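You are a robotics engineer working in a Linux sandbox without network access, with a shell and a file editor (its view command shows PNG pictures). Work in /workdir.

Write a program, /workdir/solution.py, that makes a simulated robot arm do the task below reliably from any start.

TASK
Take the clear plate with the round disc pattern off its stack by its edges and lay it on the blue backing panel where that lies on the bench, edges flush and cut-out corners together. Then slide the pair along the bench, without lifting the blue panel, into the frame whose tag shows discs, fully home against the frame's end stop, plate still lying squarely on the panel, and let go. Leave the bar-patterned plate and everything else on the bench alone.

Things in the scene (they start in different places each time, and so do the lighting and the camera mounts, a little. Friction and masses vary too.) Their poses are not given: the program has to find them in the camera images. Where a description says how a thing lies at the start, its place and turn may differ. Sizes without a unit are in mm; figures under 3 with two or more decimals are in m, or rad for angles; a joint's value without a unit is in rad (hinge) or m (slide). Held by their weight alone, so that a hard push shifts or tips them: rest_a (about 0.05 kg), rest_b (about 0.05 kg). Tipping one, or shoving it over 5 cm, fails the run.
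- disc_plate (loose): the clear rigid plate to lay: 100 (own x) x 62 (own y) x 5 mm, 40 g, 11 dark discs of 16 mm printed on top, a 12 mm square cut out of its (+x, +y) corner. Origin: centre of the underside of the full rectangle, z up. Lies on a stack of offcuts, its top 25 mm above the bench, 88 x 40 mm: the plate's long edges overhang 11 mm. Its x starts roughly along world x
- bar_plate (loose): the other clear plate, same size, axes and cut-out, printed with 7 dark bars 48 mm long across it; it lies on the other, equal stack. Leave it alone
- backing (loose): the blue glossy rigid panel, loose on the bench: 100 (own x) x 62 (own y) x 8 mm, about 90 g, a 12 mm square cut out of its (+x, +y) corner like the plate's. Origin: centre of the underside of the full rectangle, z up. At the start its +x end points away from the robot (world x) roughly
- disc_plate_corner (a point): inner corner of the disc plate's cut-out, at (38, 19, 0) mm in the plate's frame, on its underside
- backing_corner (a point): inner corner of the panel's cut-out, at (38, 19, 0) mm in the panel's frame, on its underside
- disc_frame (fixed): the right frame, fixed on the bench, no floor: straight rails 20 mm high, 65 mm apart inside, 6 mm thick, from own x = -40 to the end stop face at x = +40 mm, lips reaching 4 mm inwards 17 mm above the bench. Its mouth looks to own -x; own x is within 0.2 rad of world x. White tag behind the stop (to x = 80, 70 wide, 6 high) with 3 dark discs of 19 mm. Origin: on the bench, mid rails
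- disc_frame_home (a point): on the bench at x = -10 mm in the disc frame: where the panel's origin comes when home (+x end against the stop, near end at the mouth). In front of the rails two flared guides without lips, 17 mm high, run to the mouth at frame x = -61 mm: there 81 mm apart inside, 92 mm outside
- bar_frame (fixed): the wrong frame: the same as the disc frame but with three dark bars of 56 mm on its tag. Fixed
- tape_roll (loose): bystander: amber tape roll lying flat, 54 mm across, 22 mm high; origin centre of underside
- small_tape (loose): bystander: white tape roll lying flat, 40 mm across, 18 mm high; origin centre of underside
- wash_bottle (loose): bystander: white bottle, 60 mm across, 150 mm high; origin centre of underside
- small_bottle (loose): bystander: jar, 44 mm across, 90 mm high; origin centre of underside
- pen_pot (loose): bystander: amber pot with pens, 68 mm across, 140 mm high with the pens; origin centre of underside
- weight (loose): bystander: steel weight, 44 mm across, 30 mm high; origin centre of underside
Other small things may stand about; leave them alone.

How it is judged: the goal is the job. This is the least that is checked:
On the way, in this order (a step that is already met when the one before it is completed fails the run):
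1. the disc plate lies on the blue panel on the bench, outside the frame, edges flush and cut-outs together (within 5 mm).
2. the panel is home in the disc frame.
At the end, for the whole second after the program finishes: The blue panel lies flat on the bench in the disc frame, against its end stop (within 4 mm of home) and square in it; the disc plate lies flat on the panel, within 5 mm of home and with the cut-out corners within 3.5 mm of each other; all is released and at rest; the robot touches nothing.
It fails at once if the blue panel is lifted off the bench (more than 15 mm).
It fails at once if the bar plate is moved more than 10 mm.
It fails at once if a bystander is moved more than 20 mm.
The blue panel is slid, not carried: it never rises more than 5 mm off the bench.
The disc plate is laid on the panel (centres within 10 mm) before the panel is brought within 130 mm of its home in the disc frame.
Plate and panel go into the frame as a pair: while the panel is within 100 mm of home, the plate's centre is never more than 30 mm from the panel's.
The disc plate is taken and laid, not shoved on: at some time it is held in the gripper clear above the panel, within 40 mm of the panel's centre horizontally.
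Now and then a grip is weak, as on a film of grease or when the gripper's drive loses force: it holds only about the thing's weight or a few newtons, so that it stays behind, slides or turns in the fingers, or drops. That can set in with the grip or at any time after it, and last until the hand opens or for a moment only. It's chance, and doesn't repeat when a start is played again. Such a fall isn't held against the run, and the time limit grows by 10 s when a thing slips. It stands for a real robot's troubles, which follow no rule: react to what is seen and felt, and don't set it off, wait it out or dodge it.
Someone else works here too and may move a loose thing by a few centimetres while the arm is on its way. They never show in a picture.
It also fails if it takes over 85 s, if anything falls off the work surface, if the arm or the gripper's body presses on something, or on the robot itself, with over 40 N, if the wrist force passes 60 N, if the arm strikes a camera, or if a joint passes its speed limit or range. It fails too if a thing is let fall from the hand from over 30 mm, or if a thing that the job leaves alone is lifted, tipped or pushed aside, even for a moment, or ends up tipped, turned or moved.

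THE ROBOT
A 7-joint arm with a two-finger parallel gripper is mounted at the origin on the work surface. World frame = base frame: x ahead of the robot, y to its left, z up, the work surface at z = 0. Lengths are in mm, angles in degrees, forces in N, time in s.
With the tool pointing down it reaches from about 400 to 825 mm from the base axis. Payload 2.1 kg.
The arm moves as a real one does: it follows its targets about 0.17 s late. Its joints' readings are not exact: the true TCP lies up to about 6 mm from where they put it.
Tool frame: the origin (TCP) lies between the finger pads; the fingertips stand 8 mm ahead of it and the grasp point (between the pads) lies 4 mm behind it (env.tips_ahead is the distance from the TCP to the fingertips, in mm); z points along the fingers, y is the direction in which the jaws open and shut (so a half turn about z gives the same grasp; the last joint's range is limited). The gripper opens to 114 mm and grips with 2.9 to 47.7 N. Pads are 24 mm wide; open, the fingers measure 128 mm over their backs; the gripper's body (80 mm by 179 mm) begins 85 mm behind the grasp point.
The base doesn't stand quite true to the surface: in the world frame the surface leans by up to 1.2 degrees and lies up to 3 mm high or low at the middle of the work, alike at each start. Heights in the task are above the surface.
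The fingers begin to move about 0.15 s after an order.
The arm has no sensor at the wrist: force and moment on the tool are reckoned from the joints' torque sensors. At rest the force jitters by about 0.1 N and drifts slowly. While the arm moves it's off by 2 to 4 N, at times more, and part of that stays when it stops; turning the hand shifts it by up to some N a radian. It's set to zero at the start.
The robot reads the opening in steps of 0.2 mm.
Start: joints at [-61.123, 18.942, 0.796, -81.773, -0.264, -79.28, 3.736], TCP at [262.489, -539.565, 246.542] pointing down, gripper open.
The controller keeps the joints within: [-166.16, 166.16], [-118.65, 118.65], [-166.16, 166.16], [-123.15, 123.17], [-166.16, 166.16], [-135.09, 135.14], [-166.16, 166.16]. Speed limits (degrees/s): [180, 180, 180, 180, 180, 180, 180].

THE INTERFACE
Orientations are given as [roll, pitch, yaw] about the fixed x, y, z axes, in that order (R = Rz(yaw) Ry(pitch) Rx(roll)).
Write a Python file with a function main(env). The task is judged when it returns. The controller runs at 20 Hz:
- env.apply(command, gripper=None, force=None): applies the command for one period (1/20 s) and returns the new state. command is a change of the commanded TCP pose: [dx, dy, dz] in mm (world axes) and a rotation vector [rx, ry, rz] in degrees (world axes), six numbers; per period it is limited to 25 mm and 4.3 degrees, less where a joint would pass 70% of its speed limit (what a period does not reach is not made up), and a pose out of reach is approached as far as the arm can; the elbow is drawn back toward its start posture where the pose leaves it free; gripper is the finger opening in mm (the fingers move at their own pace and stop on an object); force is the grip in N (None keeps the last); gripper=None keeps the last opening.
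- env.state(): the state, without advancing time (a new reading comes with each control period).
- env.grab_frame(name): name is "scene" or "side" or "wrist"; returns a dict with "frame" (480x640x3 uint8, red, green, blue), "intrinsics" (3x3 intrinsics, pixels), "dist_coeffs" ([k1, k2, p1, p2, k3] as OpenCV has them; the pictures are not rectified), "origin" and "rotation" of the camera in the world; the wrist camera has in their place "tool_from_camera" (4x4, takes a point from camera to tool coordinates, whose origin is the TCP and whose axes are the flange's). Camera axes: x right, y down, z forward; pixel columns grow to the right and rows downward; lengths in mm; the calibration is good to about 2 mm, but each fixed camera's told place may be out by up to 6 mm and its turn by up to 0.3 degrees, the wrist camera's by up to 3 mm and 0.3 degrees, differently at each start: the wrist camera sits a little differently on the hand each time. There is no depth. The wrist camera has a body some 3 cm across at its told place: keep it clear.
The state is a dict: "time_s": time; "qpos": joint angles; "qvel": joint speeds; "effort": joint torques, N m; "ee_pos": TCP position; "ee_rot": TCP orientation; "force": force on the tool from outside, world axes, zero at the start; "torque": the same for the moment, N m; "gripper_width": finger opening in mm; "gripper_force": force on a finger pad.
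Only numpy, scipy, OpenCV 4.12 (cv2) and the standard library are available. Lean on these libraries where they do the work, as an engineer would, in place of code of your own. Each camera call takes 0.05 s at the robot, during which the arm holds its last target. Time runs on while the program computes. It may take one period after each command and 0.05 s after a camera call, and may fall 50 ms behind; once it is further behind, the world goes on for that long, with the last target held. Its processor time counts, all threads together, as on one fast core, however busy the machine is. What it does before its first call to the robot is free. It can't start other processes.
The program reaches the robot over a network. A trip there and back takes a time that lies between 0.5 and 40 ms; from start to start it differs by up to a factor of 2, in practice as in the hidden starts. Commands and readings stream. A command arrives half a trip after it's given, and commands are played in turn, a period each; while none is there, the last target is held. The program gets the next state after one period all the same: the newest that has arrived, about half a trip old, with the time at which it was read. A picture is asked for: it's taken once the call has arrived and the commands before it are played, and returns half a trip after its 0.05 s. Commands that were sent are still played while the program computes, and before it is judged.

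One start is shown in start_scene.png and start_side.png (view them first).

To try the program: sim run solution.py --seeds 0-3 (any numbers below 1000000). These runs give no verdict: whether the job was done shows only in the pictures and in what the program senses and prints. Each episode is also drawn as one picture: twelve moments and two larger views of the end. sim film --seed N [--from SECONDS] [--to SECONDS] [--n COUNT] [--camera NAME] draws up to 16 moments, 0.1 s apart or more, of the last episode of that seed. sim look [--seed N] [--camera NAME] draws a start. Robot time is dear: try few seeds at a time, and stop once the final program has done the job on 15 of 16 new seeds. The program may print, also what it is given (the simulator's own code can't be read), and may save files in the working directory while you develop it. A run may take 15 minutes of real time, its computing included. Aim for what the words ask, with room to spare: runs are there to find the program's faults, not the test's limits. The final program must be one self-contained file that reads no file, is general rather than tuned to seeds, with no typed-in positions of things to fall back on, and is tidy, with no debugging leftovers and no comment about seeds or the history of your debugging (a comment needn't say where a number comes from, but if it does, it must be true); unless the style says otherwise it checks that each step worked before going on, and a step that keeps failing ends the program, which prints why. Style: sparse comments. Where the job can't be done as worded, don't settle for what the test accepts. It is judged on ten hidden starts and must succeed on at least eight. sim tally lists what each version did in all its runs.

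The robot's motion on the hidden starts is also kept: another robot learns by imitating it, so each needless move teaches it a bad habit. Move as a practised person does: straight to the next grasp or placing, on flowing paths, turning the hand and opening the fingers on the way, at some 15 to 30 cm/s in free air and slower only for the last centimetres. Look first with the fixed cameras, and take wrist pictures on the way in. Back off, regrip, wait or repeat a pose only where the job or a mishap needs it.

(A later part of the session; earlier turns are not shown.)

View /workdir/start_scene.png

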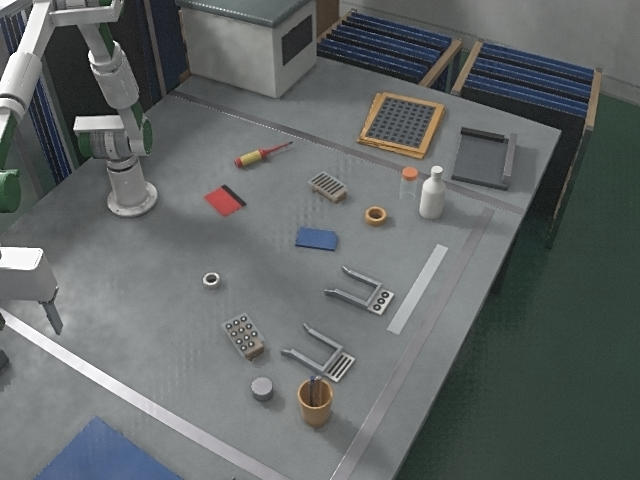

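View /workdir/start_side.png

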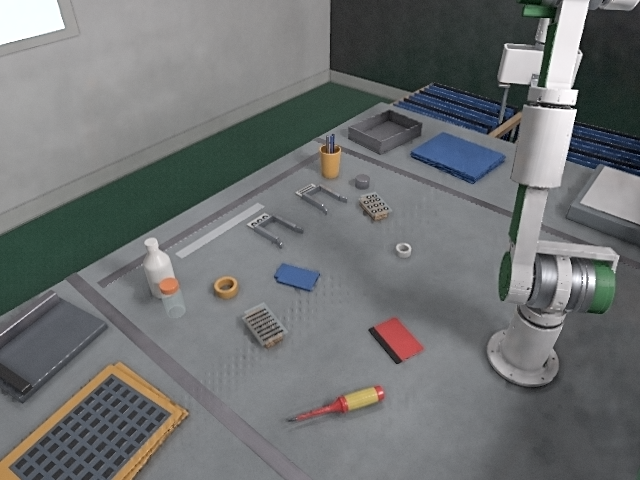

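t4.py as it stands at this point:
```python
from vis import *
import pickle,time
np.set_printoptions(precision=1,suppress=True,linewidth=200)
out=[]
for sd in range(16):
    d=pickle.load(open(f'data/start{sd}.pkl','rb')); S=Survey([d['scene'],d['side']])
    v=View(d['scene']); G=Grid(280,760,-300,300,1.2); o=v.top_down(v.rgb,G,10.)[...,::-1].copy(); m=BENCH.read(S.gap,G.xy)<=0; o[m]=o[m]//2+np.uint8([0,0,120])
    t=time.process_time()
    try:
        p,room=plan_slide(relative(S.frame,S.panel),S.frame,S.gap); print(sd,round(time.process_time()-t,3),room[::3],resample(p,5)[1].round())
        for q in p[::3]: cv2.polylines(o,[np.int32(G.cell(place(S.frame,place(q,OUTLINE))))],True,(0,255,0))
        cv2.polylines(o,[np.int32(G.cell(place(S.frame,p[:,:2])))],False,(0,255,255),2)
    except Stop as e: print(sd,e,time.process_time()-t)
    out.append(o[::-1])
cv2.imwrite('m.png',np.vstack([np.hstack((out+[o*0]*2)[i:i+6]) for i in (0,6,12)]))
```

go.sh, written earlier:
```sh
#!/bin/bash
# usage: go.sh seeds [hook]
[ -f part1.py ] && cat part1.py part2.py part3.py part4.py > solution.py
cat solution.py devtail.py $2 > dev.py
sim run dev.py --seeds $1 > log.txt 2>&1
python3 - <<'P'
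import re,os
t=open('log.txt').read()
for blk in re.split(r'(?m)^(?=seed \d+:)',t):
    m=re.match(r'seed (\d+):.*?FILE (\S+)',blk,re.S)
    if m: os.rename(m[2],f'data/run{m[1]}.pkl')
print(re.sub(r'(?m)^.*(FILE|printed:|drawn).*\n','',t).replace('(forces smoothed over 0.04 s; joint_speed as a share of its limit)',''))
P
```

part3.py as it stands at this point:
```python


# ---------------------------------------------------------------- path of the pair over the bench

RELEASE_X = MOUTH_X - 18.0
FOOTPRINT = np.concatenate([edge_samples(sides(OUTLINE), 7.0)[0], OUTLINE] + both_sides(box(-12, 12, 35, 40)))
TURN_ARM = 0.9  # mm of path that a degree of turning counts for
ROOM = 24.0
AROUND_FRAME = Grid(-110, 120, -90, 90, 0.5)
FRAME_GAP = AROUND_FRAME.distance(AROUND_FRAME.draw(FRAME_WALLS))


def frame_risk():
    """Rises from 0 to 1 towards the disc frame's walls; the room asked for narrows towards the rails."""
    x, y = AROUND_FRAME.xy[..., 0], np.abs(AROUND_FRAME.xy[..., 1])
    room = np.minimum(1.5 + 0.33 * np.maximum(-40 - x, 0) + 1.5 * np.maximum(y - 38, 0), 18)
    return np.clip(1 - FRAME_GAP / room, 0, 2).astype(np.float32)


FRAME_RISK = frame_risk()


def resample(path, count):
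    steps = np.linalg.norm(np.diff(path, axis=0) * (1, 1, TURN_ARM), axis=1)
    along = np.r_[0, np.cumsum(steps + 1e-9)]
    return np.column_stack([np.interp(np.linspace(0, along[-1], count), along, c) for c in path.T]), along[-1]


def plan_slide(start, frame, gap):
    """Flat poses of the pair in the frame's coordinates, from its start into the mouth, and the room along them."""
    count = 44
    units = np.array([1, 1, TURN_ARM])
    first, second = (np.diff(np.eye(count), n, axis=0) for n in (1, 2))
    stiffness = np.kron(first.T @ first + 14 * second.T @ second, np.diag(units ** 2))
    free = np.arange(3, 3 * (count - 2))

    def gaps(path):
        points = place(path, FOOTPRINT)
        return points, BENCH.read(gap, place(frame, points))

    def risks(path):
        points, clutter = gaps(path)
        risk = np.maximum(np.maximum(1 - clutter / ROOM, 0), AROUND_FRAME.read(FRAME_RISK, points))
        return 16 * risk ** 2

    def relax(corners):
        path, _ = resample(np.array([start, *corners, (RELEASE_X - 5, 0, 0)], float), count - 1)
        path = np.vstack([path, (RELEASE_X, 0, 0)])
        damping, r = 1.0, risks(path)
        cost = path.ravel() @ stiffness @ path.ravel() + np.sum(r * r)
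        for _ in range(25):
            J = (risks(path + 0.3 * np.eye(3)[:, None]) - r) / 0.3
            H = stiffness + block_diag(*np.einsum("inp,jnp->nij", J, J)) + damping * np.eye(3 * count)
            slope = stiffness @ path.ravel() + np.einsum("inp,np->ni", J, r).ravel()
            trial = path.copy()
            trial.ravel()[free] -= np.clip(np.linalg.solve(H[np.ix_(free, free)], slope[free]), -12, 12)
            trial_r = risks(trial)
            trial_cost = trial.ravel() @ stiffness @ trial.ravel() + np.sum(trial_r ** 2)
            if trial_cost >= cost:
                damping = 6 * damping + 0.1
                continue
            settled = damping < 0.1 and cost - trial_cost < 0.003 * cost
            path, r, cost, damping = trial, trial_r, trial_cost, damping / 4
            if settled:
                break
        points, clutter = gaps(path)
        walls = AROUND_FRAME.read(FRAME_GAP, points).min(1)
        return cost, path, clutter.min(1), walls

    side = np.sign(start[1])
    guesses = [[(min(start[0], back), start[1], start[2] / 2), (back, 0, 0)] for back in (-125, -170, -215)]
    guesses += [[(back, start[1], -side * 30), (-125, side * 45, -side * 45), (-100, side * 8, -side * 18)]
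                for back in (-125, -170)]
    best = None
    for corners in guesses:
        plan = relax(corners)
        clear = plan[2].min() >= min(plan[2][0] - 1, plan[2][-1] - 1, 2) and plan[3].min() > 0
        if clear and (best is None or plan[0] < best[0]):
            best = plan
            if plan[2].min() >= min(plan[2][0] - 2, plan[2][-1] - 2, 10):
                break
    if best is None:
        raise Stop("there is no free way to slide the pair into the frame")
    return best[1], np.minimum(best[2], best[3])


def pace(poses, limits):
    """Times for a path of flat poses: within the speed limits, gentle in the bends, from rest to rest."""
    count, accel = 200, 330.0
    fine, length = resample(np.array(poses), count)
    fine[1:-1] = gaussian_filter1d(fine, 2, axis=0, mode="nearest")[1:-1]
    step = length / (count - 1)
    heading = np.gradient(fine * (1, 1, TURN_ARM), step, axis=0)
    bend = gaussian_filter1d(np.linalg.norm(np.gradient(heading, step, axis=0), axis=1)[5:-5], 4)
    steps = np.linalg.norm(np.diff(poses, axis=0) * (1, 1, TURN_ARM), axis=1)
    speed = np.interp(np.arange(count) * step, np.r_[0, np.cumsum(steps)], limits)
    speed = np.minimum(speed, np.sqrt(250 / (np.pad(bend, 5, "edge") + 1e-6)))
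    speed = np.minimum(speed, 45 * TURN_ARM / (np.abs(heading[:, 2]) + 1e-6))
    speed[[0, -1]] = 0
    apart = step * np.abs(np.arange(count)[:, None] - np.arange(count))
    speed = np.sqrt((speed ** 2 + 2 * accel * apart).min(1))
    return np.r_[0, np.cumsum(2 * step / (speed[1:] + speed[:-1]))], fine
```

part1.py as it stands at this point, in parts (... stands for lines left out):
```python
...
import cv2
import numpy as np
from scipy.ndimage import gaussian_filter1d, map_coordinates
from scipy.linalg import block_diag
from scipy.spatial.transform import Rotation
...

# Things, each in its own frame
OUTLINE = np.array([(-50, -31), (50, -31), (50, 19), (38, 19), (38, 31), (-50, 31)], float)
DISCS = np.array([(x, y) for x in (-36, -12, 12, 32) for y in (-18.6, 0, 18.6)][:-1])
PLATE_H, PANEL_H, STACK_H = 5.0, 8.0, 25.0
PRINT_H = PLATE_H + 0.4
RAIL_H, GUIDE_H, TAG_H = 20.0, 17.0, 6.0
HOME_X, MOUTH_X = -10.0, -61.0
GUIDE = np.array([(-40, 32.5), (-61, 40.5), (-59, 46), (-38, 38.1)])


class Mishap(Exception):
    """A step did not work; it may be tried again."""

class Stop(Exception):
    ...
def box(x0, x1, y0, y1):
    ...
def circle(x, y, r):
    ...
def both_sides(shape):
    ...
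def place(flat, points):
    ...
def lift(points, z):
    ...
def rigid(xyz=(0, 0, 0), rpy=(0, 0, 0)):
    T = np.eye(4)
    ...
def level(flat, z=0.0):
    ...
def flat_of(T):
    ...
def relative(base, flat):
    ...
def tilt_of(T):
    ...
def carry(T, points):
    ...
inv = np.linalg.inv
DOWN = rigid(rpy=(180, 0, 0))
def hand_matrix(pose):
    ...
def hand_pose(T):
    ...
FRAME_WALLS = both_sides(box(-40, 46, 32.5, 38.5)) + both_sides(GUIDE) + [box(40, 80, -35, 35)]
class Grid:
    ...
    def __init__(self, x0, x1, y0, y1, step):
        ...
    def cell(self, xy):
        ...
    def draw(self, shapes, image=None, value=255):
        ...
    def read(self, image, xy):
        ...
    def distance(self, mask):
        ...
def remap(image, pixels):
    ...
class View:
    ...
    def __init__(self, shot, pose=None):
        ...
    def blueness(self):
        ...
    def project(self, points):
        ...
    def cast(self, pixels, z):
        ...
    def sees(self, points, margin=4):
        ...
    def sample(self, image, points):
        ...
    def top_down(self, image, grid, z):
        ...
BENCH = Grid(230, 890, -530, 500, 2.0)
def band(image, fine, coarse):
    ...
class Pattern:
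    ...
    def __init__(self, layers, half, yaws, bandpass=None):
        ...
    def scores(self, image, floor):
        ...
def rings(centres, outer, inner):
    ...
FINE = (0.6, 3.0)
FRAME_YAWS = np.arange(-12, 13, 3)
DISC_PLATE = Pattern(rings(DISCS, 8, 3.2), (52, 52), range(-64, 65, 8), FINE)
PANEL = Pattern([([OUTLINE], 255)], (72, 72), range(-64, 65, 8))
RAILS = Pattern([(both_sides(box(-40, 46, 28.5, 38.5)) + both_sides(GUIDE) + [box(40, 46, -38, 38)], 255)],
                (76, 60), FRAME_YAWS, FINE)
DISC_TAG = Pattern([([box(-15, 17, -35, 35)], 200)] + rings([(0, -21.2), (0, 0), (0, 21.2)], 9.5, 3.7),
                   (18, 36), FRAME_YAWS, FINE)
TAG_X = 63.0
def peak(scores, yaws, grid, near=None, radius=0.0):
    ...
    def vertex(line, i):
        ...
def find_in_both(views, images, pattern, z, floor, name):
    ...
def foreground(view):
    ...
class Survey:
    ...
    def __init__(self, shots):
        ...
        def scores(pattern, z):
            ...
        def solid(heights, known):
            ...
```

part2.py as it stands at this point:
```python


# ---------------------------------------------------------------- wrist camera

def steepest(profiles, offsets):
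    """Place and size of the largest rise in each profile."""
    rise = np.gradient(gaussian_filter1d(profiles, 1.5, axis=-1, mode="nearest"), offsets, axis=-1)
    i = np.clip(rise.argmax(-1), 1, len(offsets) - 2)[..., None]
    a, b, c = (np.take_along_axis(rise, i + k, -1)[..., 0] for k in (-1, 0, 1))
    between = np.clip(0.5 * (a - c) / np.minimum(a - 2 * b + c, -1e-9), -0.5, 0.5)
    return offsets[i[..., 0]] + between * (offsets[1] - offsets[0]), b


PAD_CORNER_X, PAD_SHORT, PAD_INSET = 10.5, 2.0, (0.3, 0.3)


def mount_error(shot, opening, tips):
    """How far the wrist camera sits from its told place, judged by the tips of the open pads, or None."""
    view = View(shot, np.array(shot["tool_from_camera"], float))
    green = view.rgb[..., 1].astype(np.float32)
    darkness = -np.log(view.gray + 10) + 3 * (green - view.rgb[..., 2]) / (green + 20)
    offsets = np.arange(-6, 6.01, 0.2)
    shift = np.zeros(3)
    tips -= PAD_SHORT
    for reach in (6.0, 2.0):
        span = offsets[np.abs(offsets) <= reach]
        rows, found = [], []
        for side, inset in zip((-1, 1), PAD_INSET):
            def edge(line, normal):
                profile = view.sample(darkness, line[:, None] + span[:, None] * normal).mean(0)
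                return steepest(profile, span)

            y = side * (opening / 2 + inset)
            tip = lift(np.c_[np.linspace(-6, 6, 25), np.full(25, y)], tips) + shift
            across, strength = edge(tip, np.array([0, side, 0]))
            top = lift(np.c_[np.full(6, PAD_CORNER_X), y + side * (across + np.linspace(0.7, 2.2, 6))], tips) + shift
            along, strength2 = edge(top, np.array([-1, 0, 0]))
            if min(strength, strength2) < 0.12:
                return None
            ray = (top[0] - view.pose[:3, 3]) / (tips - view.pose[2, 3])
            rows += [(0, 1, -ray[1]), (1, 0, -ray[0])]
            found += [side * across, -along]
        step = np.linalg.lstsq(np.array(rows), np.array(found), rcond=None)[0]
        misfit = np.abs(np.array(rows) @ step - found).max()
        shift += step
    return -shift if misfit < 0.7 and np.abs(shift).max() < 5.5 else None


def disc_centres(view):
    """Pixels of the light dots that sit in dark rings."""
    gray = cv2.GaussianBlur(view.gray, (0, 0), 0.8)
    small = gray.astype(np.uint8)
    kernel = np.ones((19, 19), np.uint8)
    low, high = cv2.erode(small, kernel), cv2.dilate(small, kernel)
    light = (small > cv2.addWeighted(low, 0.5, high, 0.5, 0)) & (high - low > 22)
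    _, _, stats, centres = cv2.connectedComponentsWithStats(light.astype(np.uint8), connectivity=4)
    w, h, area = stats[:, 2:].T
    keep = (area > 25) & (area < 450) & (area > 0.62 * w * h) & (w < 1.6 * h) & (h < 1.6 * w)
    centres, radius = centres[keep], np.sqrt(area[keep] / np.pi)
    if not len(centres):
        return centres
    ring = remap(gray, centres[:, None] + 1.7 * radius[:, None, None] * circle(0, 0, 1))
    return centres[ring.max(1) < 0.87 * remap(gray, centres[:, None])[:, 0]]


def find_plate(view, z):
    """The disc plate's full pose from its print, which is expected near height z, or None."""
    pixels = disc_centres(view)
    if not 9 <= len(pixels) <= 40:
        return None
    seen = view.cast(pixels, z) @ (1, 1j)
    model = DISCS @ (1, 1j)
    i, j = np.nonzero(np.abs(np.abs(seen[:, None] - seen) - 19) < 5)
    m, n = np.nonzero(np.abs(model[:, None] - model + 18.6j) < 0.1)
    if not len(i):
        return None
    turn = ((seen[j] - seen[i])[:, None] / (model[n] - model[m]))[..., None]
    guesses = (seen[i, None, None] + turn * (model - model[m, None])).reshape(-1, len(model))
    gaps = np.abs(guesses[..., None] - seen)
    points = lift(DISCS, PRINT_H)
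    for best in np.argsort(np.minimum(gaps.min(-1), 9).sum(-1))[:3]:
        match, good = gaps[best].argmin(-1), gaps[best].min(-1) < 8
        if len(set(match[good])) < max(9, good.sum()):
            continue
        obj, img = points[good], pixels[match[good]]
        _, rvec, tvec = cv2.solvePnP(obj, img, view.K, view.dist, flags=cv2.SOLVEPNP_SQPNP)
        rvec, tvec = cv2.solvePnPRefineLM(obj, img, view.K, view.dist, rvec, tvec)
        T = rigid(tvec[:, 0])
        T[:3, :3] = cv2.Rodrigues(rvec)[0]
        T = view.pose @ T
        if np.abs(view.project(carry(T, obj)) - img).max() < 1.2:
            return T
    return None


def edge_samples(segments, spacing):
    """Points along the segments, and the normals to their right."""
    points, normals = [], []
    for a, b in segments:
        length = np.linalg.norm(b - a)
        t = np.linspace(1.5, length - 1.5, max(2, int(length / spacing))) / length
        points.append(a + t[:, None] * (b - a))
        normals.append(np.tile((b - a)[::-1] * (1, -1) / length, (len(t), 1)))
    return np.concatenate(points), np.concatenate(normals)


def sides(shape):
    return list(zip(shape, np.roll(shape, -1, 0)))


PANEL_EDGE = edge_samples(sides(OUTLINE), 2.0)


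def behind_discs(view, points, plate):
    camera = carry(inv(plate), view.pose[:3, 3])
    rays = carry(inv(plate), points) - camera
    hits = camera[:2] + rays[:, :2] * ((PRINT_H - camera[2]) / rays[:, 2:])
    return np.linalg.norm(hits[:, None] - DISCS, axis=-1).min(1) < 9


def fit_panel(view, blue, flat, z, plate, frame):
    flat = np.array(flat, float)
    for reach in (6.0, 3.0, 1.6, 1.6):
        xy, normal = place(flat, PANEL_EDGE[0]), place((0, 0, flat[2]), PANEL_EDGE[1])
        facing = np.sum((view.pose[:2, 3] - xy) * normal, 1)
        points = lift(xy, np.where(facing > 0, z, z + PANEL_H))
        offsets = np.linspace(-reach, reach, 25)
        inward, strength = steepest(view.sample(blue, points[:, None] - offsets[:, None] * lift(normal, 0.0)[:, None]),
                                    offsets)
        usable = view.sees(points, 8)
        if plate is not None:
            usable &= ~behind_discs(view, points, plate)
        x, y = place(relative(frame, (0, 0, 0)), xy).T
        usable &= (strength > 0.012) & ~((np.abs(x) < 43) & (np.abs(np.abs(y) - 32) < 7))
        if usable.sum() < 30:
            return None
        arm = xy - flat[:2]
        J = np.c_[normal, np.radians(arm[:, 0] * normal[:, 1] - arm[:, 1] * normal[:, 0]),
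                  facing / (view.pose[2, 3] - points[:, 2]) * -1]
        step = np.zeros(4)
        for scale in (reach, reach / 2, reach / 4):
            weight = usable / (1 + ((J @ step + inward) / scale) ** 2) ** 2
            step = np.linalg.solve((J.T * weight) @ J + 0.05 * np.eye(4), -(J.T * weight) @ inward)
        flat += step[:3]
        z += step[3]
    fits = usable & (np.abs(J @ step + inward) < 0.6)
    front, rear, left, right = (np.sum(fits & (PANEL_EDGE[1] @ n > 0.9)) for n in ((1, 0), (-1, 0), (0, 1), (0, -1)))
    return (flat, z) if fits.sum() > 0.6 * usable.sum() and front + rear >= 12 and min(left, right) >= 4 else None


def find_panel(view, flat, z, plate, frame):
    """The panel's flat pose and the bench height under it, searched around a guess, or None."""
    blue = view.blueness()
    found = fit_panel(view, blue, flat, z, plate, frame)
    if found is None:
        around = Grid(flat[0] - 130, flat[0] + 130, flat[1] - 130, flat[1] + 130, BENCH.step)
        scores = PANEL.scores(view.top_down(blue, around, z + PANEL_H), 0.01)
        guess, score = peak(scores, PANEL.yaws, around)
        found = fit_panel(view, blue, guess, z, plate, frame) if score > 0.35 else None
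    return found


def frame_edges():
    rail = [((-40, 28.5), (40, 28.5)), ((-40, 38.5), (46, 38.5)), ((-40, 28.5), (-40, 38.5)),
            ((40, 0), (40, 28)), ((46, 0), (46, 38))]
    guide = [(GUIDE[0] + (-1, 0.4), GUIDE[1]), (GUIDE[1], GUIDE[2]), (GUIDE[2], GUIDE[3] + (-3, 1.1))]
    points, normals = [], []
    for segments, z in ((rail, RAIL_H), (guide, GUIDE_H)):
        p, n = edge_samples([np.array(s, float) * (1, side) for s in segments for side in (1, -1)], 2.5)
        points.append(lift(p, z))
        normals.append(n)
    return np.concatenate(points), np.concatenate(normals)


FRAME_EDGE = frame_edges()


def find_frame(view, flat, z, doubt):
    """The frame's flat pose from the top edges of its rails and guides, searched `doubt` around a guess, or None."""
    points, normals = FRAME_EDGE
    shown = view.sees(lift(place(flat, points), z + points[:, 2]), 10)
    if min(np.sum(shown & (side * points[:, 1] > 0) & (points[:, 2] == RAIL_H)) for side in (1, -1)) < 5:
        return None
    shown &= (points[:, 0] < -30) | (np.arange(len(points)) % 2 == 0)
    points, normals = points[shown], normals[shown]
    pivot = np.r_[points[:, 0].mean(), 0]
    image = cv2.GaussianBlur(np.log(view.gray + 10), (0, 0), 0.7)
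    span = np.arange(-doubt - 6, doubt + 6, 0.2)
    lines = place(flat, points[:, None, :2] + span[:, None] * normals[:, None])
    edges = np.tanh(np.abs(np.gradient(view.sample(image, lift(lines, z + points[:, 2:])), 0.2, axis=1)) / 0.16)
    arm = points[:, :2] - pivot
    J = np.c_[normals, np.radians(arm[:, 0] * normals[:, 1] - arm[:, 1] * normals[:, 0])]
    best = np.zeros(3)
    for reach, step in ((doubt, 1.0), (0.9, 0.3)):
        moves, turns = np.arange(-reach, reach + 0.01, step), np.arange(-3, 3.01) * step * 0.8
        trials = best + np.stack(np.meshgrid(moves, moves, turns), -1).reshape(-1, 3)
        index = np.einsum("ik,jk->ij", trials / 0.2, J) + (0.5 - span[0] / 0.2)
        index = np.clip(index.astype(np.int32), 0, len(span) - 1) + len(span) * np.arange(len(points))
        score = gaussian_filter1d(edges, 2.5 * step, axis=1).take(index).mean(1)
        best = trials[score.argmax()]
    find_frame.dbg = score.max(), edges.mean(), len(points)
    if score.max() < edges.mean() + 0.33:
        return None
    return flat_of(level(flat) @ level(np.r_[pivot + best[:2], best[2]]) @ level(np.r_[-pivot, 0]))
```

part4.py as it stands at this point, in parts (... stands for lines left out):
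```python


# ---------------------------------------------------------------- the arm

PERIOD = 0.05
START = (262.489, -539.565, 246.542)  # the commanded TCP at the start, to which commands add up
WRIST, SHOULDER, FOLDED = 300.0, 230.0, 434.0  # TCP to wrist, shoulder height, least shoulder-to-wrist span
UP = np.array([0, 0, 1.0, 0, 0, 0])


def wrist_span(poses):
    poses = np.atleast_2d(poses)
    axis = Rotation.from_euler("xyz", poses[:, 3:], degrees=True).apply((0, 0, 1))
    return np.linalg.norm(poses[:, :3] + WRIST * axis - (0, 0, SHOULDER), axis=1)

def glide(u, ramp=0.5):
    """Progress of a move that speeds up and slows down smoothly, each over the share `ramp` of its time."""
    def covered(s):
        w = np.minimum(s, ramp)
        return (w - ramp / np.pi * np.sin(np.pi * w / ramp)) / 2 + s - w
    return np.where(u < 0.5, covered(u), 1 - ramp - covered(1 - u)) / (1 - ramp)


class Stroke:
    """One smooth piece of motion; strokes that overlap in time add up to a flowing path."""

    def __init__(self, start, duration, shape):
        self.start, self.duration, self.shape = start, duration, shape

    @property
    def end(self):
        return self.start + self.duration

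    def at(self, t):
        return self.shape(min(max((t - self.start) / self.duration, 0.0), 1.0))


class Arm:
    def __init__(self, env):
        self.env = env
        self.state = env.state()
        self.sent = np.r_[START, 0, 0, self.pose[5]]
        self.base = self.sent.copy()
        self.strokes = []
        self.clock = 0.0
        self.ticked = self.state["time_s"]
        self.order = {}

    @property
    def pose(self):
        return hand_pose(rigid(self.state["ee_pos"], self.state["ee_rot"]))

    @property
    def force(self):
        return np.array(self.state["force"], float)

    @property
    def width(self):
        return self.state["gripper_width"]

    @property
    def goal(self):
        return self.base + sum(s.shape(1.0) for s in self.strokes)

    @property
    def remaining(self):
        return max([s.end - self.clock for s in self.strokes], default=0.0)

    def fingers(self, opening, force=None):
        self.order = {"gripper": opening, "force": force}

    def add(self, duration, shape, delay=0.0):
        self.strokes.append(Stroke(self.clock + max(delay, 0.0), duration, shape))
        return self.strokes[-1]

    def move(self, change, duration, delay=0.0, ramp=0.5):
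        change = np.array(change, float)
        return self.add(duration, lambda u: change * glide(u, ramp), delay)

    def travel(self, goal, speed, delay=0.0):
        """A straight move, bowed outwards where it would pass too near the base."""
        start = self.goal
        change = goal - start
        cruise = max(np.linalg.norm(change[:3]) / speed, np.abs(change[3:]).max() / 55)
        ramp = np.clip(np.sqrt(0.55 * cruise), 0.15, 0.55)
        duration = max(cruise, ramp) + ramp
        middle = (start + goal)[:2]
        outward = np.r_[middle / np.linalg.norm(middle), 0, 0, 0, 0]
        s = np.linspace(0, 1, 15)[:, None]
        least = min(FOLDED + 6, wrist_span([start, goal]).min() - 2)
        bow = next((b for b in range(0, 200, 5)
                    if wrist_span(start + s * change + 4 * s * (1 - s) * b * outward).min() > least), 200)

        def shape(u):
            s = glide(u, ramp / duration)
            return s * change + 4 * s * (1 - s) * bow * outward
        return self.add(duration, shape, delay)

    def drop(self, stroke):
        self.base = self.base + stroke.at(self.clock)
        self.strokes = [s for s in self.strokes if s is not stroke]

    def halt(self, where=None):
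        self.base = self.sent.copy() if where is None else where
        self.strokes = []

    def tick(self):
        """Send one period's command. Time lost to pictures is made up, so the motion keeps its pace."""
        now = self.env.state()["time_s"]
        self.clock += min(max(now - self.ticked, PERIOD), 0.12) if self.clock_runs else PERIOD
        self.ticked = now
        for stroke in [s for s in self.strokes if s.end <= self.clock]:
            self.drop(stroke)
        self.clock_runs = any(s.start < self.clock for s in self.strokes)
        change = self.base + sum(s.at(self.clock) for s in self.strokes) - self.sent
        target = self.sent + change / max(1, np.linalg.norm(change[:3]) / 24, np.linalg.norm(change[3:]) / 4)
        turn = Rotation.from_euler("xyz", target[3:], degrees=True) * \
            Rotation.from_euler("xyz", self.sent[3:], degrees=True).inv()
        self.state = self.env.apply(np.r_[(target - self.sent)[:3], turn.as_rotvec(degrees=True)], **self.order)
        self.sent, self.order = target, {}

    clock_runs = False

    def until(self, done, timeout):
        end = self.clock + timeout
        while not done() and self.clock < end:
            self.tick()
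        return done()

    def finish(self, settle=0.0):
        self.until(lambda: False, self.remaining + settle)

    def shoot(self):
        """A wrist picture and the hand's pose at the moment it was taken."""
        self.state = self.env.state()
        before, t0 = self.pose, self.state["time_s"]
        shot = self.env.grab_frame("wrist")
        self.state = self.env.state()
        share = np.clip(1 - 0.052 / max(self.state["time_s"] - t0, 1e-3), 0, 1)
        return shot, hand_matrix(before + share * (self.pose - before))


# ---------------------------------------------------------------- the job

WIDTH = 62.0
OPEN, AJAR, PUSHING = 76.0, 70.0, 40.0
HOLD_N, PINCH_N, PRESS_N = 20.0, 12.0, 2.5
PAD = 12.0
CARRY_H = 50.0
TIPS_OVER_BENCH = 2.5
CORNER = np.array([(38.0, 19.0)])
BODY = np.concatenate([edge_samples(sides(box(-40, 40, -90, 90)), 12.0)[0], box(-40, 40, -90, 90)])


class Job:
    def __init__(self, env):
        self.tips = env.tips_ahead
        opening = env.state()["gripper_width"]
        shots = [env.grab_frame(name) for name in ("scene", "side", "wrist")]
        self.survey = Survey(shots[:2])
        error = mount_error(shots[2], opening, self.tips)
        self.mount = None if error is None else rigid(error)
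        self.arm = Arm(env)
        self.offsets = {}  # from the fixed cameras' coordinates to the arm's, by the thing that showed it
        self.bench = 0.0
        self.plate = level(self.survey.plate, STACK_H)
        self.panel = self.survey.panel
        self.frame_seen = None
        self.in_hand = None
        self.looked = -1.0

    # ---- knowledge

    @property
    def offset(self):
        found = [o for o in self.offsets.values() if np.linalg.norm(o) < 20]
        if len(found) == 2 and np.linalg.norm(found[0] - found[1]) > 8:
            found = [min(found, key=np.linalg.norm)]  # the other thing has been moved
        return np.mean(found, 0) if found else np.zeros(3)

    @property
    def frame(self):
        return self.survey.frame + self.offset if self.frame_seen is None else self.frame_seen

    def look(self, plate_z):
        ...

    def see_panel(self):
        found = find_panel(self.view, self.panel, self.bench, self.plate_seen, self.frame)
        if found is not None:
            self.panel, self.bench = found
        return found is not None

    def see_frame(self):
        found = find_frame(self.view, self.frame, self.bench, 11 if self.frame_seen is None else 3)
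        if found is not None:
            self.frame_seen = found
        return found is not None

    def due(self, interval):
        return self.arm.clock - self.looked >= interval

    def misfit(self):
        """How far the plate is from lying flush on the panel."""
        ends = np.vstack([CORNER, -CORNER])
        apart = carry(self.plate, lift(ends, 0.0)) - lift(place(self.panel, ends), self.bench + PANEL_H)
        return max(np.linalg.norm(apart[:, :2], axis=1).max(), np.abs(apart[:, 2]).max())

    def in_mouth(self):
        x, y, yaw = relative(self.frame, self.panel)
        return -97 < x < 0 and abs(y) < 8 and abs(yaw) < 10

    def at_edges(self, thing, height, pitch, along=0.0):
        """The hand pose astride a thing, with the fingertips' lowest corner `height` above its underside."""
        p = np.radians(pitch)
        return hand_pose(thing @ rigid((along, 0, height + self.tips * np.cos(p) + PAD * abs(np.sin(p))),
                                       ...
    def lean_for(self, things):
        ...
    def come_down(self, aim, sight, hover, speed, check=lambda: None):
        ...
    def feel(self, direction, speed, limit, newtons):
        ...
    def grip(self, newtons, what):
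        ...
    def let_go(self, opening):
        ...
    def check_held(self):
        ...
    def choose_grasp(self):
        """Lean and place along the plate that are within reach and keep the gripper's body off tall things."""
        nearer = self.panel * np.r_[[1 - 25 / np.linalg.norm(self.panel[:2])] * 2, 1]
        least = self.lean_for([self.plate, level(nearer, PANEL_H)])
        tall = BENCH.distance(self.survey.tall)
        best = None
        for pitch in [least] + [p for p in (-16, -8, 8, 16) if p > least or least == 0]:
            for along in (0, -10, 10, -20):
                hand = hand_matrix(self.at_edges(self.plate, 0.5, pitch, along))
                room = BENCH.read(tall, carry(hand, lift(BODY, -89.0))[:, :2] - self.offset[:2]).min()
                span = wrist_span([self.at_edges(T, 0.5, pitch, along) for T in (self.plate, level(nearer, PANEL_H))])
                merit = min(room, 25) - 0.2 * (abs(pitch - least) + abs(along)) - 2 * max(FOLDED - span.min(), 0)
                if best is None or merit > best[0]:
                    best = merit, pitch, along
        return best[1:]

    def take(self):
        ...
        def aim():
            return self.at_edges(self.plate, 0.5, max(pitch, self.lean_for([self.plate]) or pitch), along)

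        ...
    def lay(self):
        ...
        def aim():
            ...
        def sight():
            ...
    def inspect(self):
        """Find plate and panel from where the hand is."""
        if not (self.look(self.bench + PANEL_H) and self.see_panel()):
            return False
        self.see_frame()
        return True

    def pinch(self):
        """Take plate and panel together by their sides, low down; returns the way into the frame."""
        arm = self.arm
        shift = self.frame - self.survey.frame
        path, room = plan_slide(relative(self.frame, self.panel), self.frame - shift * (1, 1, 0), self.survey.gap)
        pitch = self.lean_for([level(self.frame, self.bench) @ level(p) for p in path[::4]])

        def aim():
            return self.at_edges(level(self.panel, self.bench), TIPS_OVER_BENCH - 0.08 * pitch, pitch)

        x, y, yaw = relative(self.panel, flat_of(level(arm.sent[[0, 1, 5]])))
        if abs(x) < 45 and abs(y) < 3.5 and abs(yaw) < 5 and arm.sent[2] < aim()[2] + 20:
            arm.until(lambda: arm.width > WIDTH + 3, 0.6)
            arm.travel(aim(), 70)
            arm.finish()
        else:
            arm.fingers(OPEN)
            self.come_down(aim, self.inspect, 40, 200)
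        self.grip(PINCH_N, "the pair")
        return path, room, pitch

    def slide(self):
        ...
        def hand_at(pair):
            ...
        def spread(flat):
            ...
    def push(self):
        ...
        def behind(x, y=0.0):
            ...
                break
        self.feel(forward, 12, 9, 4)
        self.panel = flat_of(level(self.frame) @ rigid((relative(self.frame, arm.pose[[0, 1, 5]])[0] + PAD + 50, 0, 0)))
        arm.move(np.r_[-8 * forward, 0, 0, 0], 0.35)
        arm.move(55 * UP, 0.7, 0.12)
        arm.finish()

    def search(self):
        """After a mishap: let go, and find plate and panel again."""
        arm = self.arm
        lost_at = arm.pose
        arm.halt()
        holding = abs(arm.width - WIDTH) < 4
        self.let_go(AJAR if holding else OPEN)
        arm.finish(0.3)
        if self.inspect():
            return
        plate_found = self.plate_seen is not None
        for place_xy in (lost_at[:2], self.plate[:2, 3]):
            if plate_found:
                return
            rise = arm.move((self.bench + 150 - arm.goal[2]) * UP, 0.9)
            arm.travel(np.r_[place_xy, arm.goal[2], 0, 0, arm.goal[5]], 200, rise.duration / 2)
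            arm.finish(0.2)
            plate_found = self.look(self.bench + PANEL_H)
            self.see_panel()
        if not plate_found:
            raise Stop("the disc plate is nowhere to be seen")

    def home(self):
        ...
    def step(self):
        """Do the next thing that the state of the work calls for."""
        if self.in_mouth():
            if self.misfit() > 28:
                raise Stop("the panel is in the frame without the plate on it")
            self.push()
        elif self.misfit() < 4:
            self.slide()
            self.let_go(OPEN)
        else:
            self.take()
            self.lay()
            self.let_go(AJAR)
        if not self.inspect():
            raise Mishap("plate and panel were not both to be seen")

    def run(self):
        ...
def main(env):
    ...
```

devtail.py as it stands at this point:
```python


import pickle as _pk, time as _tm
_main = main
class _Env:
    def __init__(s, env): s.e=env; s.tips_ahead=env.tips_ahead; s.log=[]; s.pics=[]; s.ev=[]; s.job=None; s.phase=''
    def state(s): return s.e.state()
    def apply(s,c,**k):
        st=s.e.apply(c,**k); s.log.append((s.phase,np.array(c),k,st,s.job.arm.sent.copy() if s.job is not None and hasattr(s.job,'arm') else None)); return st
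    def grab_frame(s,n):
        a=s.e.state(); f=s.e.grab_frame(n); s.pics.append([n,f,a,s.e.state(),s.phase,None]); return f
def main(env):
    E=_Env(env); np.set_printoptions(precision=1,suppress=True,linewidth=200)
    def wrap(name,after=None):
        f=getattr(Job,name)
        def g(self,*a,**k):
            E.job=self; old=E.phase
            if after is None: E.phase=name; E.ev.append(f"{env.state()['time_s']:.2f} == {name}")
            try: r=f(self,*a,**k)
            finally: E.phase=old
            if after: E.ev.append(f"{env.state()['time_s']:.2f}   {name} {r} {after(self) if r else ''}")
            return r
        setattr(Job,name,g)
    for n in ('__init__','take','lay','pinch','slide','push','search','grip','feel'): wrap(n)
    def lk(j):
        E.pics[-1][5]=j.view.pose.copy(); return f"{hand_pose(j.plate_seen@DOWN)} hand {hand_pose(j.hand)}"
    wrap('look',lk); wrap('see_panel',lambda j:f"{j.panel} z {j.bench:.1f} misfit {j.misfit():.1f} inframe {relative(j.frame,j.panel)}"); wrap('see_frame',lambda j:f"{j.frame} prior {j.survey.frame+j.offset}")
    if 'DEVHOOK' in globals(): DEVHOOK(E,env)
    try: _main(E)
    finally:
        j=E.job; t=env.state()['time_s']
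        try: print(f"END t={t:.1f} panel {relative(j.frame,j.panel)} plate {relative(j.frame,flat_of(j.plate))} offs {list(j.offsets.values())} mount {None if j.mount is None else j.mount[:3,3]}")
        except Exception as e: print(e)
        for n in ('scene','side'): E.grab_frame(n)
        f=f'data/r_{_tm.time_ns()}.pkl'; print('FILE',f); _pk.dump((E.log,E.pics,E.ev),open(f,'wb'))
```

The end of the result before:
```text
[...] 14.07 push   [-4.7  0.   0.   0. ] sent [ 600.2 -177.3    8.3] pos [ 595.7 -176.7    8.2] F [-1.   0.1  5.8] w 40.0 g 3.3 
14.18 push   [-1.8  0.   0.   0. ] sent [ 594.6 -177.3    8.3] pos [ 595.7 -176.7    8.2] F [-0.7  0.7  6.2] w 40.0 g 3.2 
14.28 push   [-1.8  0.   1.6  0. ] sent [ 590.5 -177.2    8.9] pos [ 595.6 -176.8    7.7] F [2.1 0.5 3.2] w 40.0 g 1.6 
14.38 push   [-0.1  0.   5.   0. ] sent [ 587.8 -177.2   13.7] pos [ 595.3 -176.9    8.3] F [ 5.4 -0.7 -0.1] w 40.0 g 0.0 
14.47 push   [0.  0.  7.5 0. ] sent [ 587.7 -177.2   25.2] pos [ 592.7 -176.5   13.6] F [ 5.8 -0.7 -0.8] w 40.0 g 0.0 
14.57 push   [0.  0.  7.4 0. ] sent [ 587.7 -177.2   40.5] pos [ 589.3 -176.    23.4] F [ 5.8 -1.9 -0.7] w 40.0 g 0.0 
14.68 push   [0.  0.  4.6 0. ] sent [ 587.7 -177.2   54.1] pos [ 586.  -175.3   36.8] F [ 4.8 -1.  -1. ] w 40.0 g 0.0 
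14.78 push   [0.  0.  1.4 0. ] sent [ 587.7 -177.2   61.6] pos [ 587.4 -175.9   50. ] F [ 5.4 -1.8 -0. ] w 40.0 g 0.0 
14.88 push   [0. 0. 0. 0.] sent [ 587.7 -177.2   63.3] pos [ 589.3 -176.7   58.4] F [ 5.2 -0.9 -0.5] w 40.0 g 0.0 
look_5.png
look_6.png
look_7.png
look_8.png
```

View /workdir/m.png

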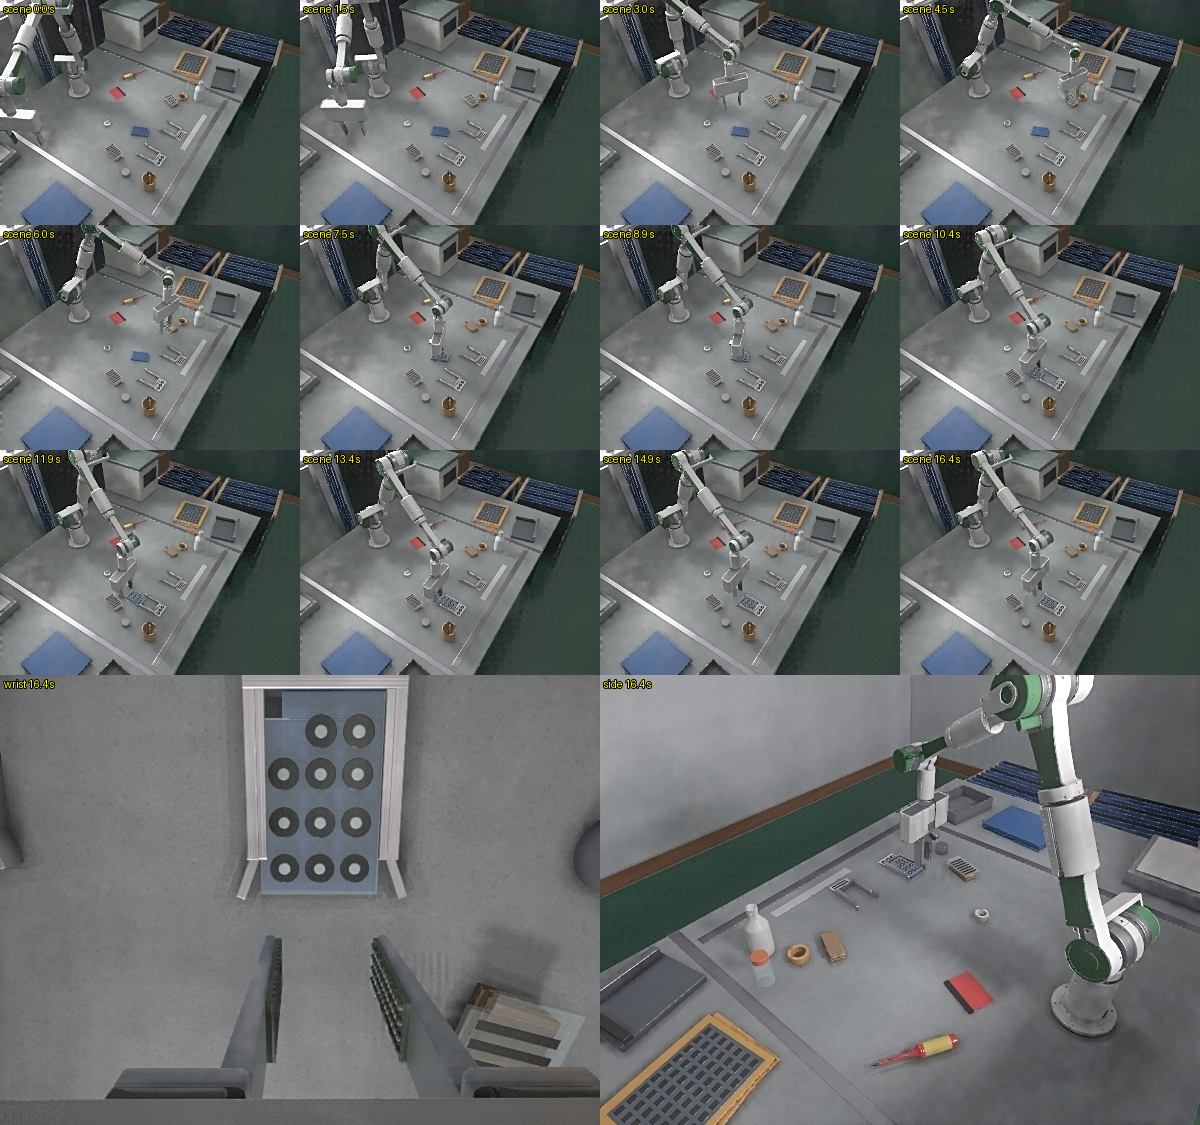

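```bash
cd /workdir; python3 - <<'E'
s=open('part3.py').read()
s=s.replace("RELEASE_X = MOUTH_X - 18.0\n","""GATE_X = -100.0  # the pair is in line with the rails from here on
RELEASE_X = -70.0  # both front corners are between the rails, the fingers still outside the mouth
PINCH_AT = -10.0
""")
s=s.replace("both_sides(box(-12, 12, 35, 40)))","\n                           both_sides(box(PINCH_AT - 12, PINCH_AT + 12, 35, 40)))").replace("OUTLINE] + \n","OUTLINE] +\n")
s=s.replace("(RELEASE_X - 5, 0, 0)], float)","(GATE_X - 2.5, 0, 0)], float)").replace("np.vstack([path, (RELEASE_X, 0, 0)])","np.vstack([path, (GATE_X, 0, 0)])")
s=s.replace("""    count = 44
""","""    if GATE_X - 4 < start[0] < 0 and abs(start[1]) < 8 and abs(start[2]) < 8:
        return resample(np.array([start, (start[0] - 6, 0, 0), (RELEASE_X, 0, 0)]), 30)[0], np.ones(30)
    count = 40
""")
s=s.replace("""    guesses += [[(back, start[1], -side * 30), (-125, side * 45, -side * 45), (-100, side * 8, -side * 18)]
                for back in (-125, -170)]
""","""    guesses += [[(back, start[1], -side * 30), (-130, side * 40, -side * 35)] for back in (-130, -180)]
""")
s=s.replace("    return best[1], np.minimum(best[2], best[3])","""    entry = np.linspace(best[1][-1], (RELEASE_X, 0, 0), 9)[1:]
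    return np.vstack([best[1], entry]), np.r_[np.minimum(best[2], best[3]), np.ones(len(entry))]""")
s=s.replace("MOUTH_X","MOUTH_X")
open('part3.py','w').write(s)
s=open('part1.py').read()
s=s.replace("HOME_X, MOUTH_X = -10.0, -61.0","HOME_X = -10.0")
open('part1.py','w').write(s)
s=open('part2.py').read()
s=s.replace("np.arange(-3, 3.01) * step * 0.8","np.arange(-4, 4.01) * step * 0.8")
open('part2.py','w').write(s)

s=open('part4.py').read()
a=s.index("    @property\n    def offset(self)"); b=s.index("    @property\n    def frame(self)")
s=s[:a]+'''    def likely_offsets(self):
        """Plate and panel agree on the offset unless one has been moved; then the likelier comes first."""
        found = list(self.offsets.values())
        if len(found) == 2 and np.linalg.norm(found[0] - found[1]) < 8:
            return [np.mean(found, 0)]
        return [o for o in found if np.linalg.norm(o) < 20] or [np.zeros(3)]

    @property
    def offset(self):
        return self.likely_offsets()[0]

'''+s[b:]
a=s.index("    def see_frame"); b=s.index("    def due")
s=s[:a]+'''    def see_frame(self):
        first = self.frame_seen is None
        for guess in [self.survey.frame + o for o in self.likely_offsets()] if first else [self.frame_seen]:
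            found = find_frame(self.view, guess, self.bench, 11 if first else 3)
            if found is not None:
                self.frame_seen = found
                return True
        return False

'''+s[b:]
s=s.replace("""    def in_mouth(self):
        x, y, yaw = relative(self.frame, self.panel)
        return -97 < x < 0 and abs(y) < 8 and abs(yaw) < 10""","""    def between_rails(self):
        x, y, yaw = relative(self.frame, self.panel)
        return RELEASE_X - 7 < x < 0 and abs(y) < 8 and abs(yaw) < 10""").replace("self.in_mouth()","self.between_rails()")
s=s.replace("self.plate, 0.5,","self.plate, TIPS_OVER_UNDERSIDE,").replace("at_edges(T, 0.5,","at_edges(T, TIPS_OVER_UNDERSIDE,").replace("TIPS_OVER_BENCH = 2.5","TIPS_OVER_UNDERSIDE, TIPS_OVER_BENCH = 0.9, 2.8")
a=s.index("    def pinch(self)"); b=s.index("    def search(self)")
s=s[:a]+'''    def plan(self):
        surveyed = np.r_[self.survey.frame[:2], self.frame[2]]
        return plan_slide(relative(self.frame, self.panel), surveyed, self.survey.gap)

    def pinch(self, pitch):
        """Take plate and panel together by their sides, low down."""
        arm = self.arm

        def aim():
            return self.at_edges(level(self.panel, self.bench), TIPS_OVER_BENCH - 0.08 * pitch, pitch, PINCH_AT)

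        x, y, yaw = relative(self.panel, arm.sent[FLAT])
        if abs(x) < 45 and abs(y) < 3.5 and abs(yaw) < 5 and arm.sent[2] < aim()[2] + 20:
            arm.until(lambda: arm.width > WIDTH + 1, 0.6)
            arm.travel(aim(), 80)
            arm.finish()
        else:
            arm.fingers(OPEN)
            self.come_down(aim, self.inspect, 40, 200)
        self.grip(PINCH_N, "the pair")

    def drag(self, path, room, rest):
        """Draw the pinched pair along the path, pressing it lightly to the bench; False if it catches in the mouth."""
        arm = self.arm
        held = np.array([-PINCH_AT, 0, 0])

        def hand_at(pair, held):
            return flat_of(level(self.frame) @ level(pair) @ inv(level(held)))

        def spread(flat):
            return np.array([flat[0], flat[1], 0, 0, 0, flat[2]])

        poses = np.array([hand_at(p, held) for p in path])
        poses += (arm.sent[FLAT] - poses[0]) * np.linspace(1, 0, len(poses))[:, None]
        times, poses = pace(poses, np.clip(6 * room + 16, 42, 170))
        arm.add(times[-1], lambda u: spread([np.interp(u * times[-1], times, c) for c in (poses - poses[0]).T]))
        calm, self.looked = arm.force[:2], arm.clock
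        while arm.remaining > 0:
            arm.tick()
            self.check_held()
            arm.base[2] += np.clip(0.02 * (arm.force[2] - rest - PRESS_N), -0.1, 0.3)
            x, y, _ = relative(self.frame, arm.pose[FLAT]) + held
            entering = x > GATE_X and abs(y) < 8
            if np.linalg.norm(arm.force[:2] - calm) > (8 if entering else 10):
                arm.halt(arm.pose)
                if entering:
                    return False
                raise Mishap("the pair met something on the bench")
            calm = calm + (0.02 if entering else 0.1) * (arm.force[:2] - calm)
            keen = self.frame_seen is None and x > -165 and abs(y) < 110
            if self.due(0.3 if keen else 0.45) and arm.remaining > 0.25 and self.look(self.bench + PANEL_H):
                self.bench, self.panel = self.plate[2, 3] - PANEL_H, flat_of(self.plate)
                now = relative(flat_of(self.hand), self.panel)
                if abs(now[0] - held[0]) > 6 or abs(now[2]) > 4:
                    raise Mishap("the pair slipped in the fingers")
                if self.see_frame():
                    arm.move(spread(hand_at(path[-1], now) - arm.goal[FLAT]), min(arm.remaining, 0.3))
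        self.panel = flat_of(level(self.frame) @ level(path[-1]))
        return True

    def slide(self):
        arm = self.arm
        path, room = self.plan()
        self.pinch(self.lean_for([level(self.frame, self.bench) @ level(p) @ rigid((PINCH_AT, 0, 0)) for p in path[::3]]))
        rest = arm.force[2]
        for _ in range(3):
            if self.drag(path, room, rest):
                return
            arm.finish(0.2)
            if not self.inspect():
                break
            path, room = self.plan()
        raise Mishap("the pair keeps catching in the frame's mouth")

    def push(self):
        """Push on the near end of the pair with both fingers until it meets the end stop."""
        arm = self.arm
        clear = min(relative(self.frame, p)[0] for p in (self.panel, flat_of(self.plate))) - 50 - PAD

        def hand_at(x):
            spot = level(self.frame, self.bench) @ rigid((x, 0, 0))
            pitch = self.lean_for([spot])
            return self.at_edges(spot, TIPS_OVER_BENCH - 0.08 * pitch, pitch)

        def depth(pose):
            return relative(self.frame, pose[FLAT])[0]

        start = hand_at(clear - 4)
        _, y, yaw = relative(self.frame, arm.sent[FLAT])
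        if arm.sent[2] < start[2] + 8 and abs(y) < 4 and abs(yaw) < 4:
            arm.until(lambda: arm.width > WIDTH + 1 or depth(arm.pose) < clear, 0.6)
            arm.travel(start, 170)
            arm.until(lambda: depth(arm.sent) < clear, arm.remaining)
            arm.fingers(PUSHING)
            arm.until(lambda: arm.width < OPEN - 3 and arm.remaining <= 0, 1.0)
        else:
            arm.fingers(PUSHING)
            self.come_down(lambda: start, lambda: True, 30, 200)

        forward = level(self.frame)[:3, 0]
        arm.travel(hand_at(HOME_X - 50 - PAD - 0.5), 100)
        calm = arm.force
        while arm.remaining > 0.11:
            arm.tick()
            felt = arm.force - calm
            arm.base[2] += 0.05 * max(felt[2] - 4, 0)
            if felt @ forward < -14:
                arm.halt(arm.pose)
                break
        else:
            self.feel(forward, 12, 9, 4)
        self.panel = flat_of(level(self.frame) @ rigid((depth(arm.pose) + PAD + 50, 0, 0)))
        arm.move(np.r_[-8 * forward, 0, 0, 0], 0.35)
        arm.move(55 * UP, 0.7, 0.12)
        arm.finish()

'''+s[b:]
s=s.replace("UP = np.array([0, 0, 1.0, 0, 0, 0])","UP = np.array([0, 0, 1.0, 0, 0, 0])\nFLAT = [0, 1, 5]")
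open('part4.py','w').write(s)
s=open('devtail.py').read()
s=s.replace("'slide','push'","'slide','drag','push'")
open('devtail.py','w').write(s)
E
cat part1.py part2.py part3.py > vis.py; OPENBLAS_NUM_THREADS=1 python3 t4.py | cut -c1-130; ./go.sh 7-14
```

```text
0 0.019 [40.3 41.1 35.3 29.6 22.9 19.4 19.7 19.8 18.4 15.9 11.2  7.7  7.   4.8  1.   1. ] 150.0
1 0.014 [49.  49.  48.3 43.4 38.5 33.7 28.8 23.9 19.  14.7 11.2  8.8  7.2  4.8  1.   1. ] 101.0
2 0.016 [38.  55.6 67.2 67.2 67.2 67.2 55.9 51.  49.  40.6 26.1 12.  11.4  4.8  1.   1. ] 328.0
3 0.014 [49.  48.6 48.7 49.1 46.3 41.2 35.7 29.8 23.6 17.2 11.1  7.8  7.   4.8  1.   1. ] 135.0
4 0.016 [46.8 39.9 29.2 20.5 15.6 15.5 16.7 16.9 16.1 12.9 10.6 13.9  9.   4.8  1.   1. ] 149.0
5 0.016 [30.9 26.9 20.6 16.4 15.5 16.3 16.5 16.7 16.6 15.  10.6  7.8  7.   4.8  1.   1. ] 148.0
6 0.067 [ 28.9  21.8  14.8  16.   20.4  13.1  25.7  36.2  21.8  26.3  37.1 -14.4  -1.  -18.    1.    1. ] 517.0
7 0.034 [67.2 67.2 67.2 59.1 53.2 50.5 49.1 49.1 45.  33.7 21.5  9.8  6.8  4.8  1.   1. ] 247.0
8 0.047 [30.3 30.5 29.9 28.5 27.1 25.3 22.1 19.3 16.1 15.1 14.9 11.2  7.8  4.8  1.   1. ] 87.0
9 0.017 [49.5 49.2 49.  47.  41.9 36.8 32.4 28.8 25.2 19.6 14.5 10.4  7.6  4.8  1.   1. ] 109.0
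10 0.013 [67.2 67.2 67.2 67.2 64.2 59.5 45.  35.1 27.7 21.7 15.   9.5 10.9  4.8  1.   1. ] 255.0
11 0.032 [49.5 49.  47.  36.8 27.8 22.  20.3 20.5 18.8 15.5 10.7 12.8  9.3  4.8  1.   1. ] 153.0
12 0.037 [55.8 52.9 51.  49.1 49.  49.  49.1 49.1 46.2 32.6 19.4  9.4  6.9  4.8  1.   1. ] 242.0
13 0.019 [49.1 49.2 49.  49.1 46.  41.  35.3 29.5 23.1 16.9 10.9  8.1  7.   4.8  1.   1. ] 111.0
14 0.022 [43.3 40.7 36.2 32.6 29.  25.8 22.7 19.9 17.2 13.2  9.3  7.9  7.1  4.8  1.   1. ] 140.0
15 0.016 [58.9 54.2 52.  50.  49.  49.2 49.2 49.  46.1 34.  21.7 15.3 10.   4.8  1.   1. ] 227.0
seed 7: ran (17.52 s, 0.61 s of it while the program computed)
  peaks : {'wrist_N': 13.38, 'joint_speed': 0.31}
    done: the pair is home in the disc frame
    END t=16.1 panel [-8.7  0.7  0.2] plate [-8.9  0.8  0.1] offs [array([-1.6, -9.8, -0. ]), array([-0.2, -8.5, -0. ])] mount [-0.8  1.   0.8]
seed 8: ran (17.09 s, 0.57 s of it while the program computed)
  peaks : {'wrist_N': 9.6, 'joint_speed': 0.31}; upsets: ['backing was moved 16 mm at 3.2 s']
    done: the pair is home in the disc frame
    END t=15.6 panel [-9.1  0.7  0.7] plate [-9.5  0.3 -0.1] offs [array([-3.5,  4.8, -0. ]), array([ 3.9, 16.6, -0. ])] mount [-0.4  0.9  0.8]
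seed 9: ran (14.16 s, 0.48 s of it while the program computed)
  peaks : {'wrist_N': 8.01, 'joint_speed': 0.25}; upsets: ['backing was moved 22 mm at 4.5 s']
    done: the pair is home in the disc frame
    END t=12.7 panel [-9.4 -0.3  0.5] plate [-9.5 -0.6 -0.1] offs [array([ -1.6, -16.8,  -0. ]), array([-18.2, -25.4,  -0. ])] mount [-1.1 -1.2  0.9]
seed 10: ran (17.37 s, 0.53 s of it while the program computed)
  peaks : {'wrist_N': 8.74, 'joint_speed': 0.29}
    done: the pair is home in the disc frame
    END t=15.9 panel [-9.1  1.1  1. ] plate [-9.4  0.7  0.4] offs [array([  0.1, -13.8,   0. ]), array([ -2.7, -14. ,  -0. ])] mount [ 0.8  2.3 -1.8]
seed 11: ran (16.76 s, 0.74 s of it while the program computed)
  peaks : {'wrist_N': 9.55, 'joint_speed': 0.5}
    done: the pair is home in the disc frame
    END t=15.3 panel [-8.9 -1.2  0.6] plate [-8.9 -1.5 -0. ] offs [array([-0.2,  0.8, -0. ]), array([-2.8, -1.4,  0. ])] mount [ 1.4 -1.  -1. ]
seed 12: ran (20.09 s, 0.43 s of it while the program computed)
  peaks : {'wrist_N': 8.21, 'joint_speed': 0.26}
    4.0 s: the fingers lost their hold
    6.4 s: the fingers lost their hold
    done: the pair is home in the disc frame
    END t=18.7 panel [-9.8  0.4  0.1] plate [-10.1   0.1  -0.7] offs [array([-7.9, -2.5,  0. ]), array([-5.7, -4.1, -0. ])] mount [-1.7  0.6  1.6]
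seed 13: ran (15.14 s, 0.29 s of it while the program computed)
  peaks : {'wrist_N': 11.31, 'joint_speed': 0.25}; upsets: ['backing was moved 32 mm at 4.7 s']
    done: the pair is home in the disc frame
    END t=13.7 panel [-10.1  -0.8   0.4] plate [-10.2  -1.   -0.3] offs [array([-2.5, -4.1, -0. ]), array([-19.8, -28.5,  -0. ])] mount [-0.9 -1.5  1.1]
seed 14: ran (14.97 s, 0.72 s of it while the program computed)
  peaks : {'wrist_N': 9.04, 'joint_speed': 0.25}
    done: the pair is home in the disc frame
    END t=13.5 panel [-9.8 -1.2  0.5] plate [-9.9 -1.3  0.1] offs [array([-3. , -6.8, -0. ]), array([-0.8, -8.6, -0. ])] mount [ 0.4 -0.5  0.1]
8 run
```

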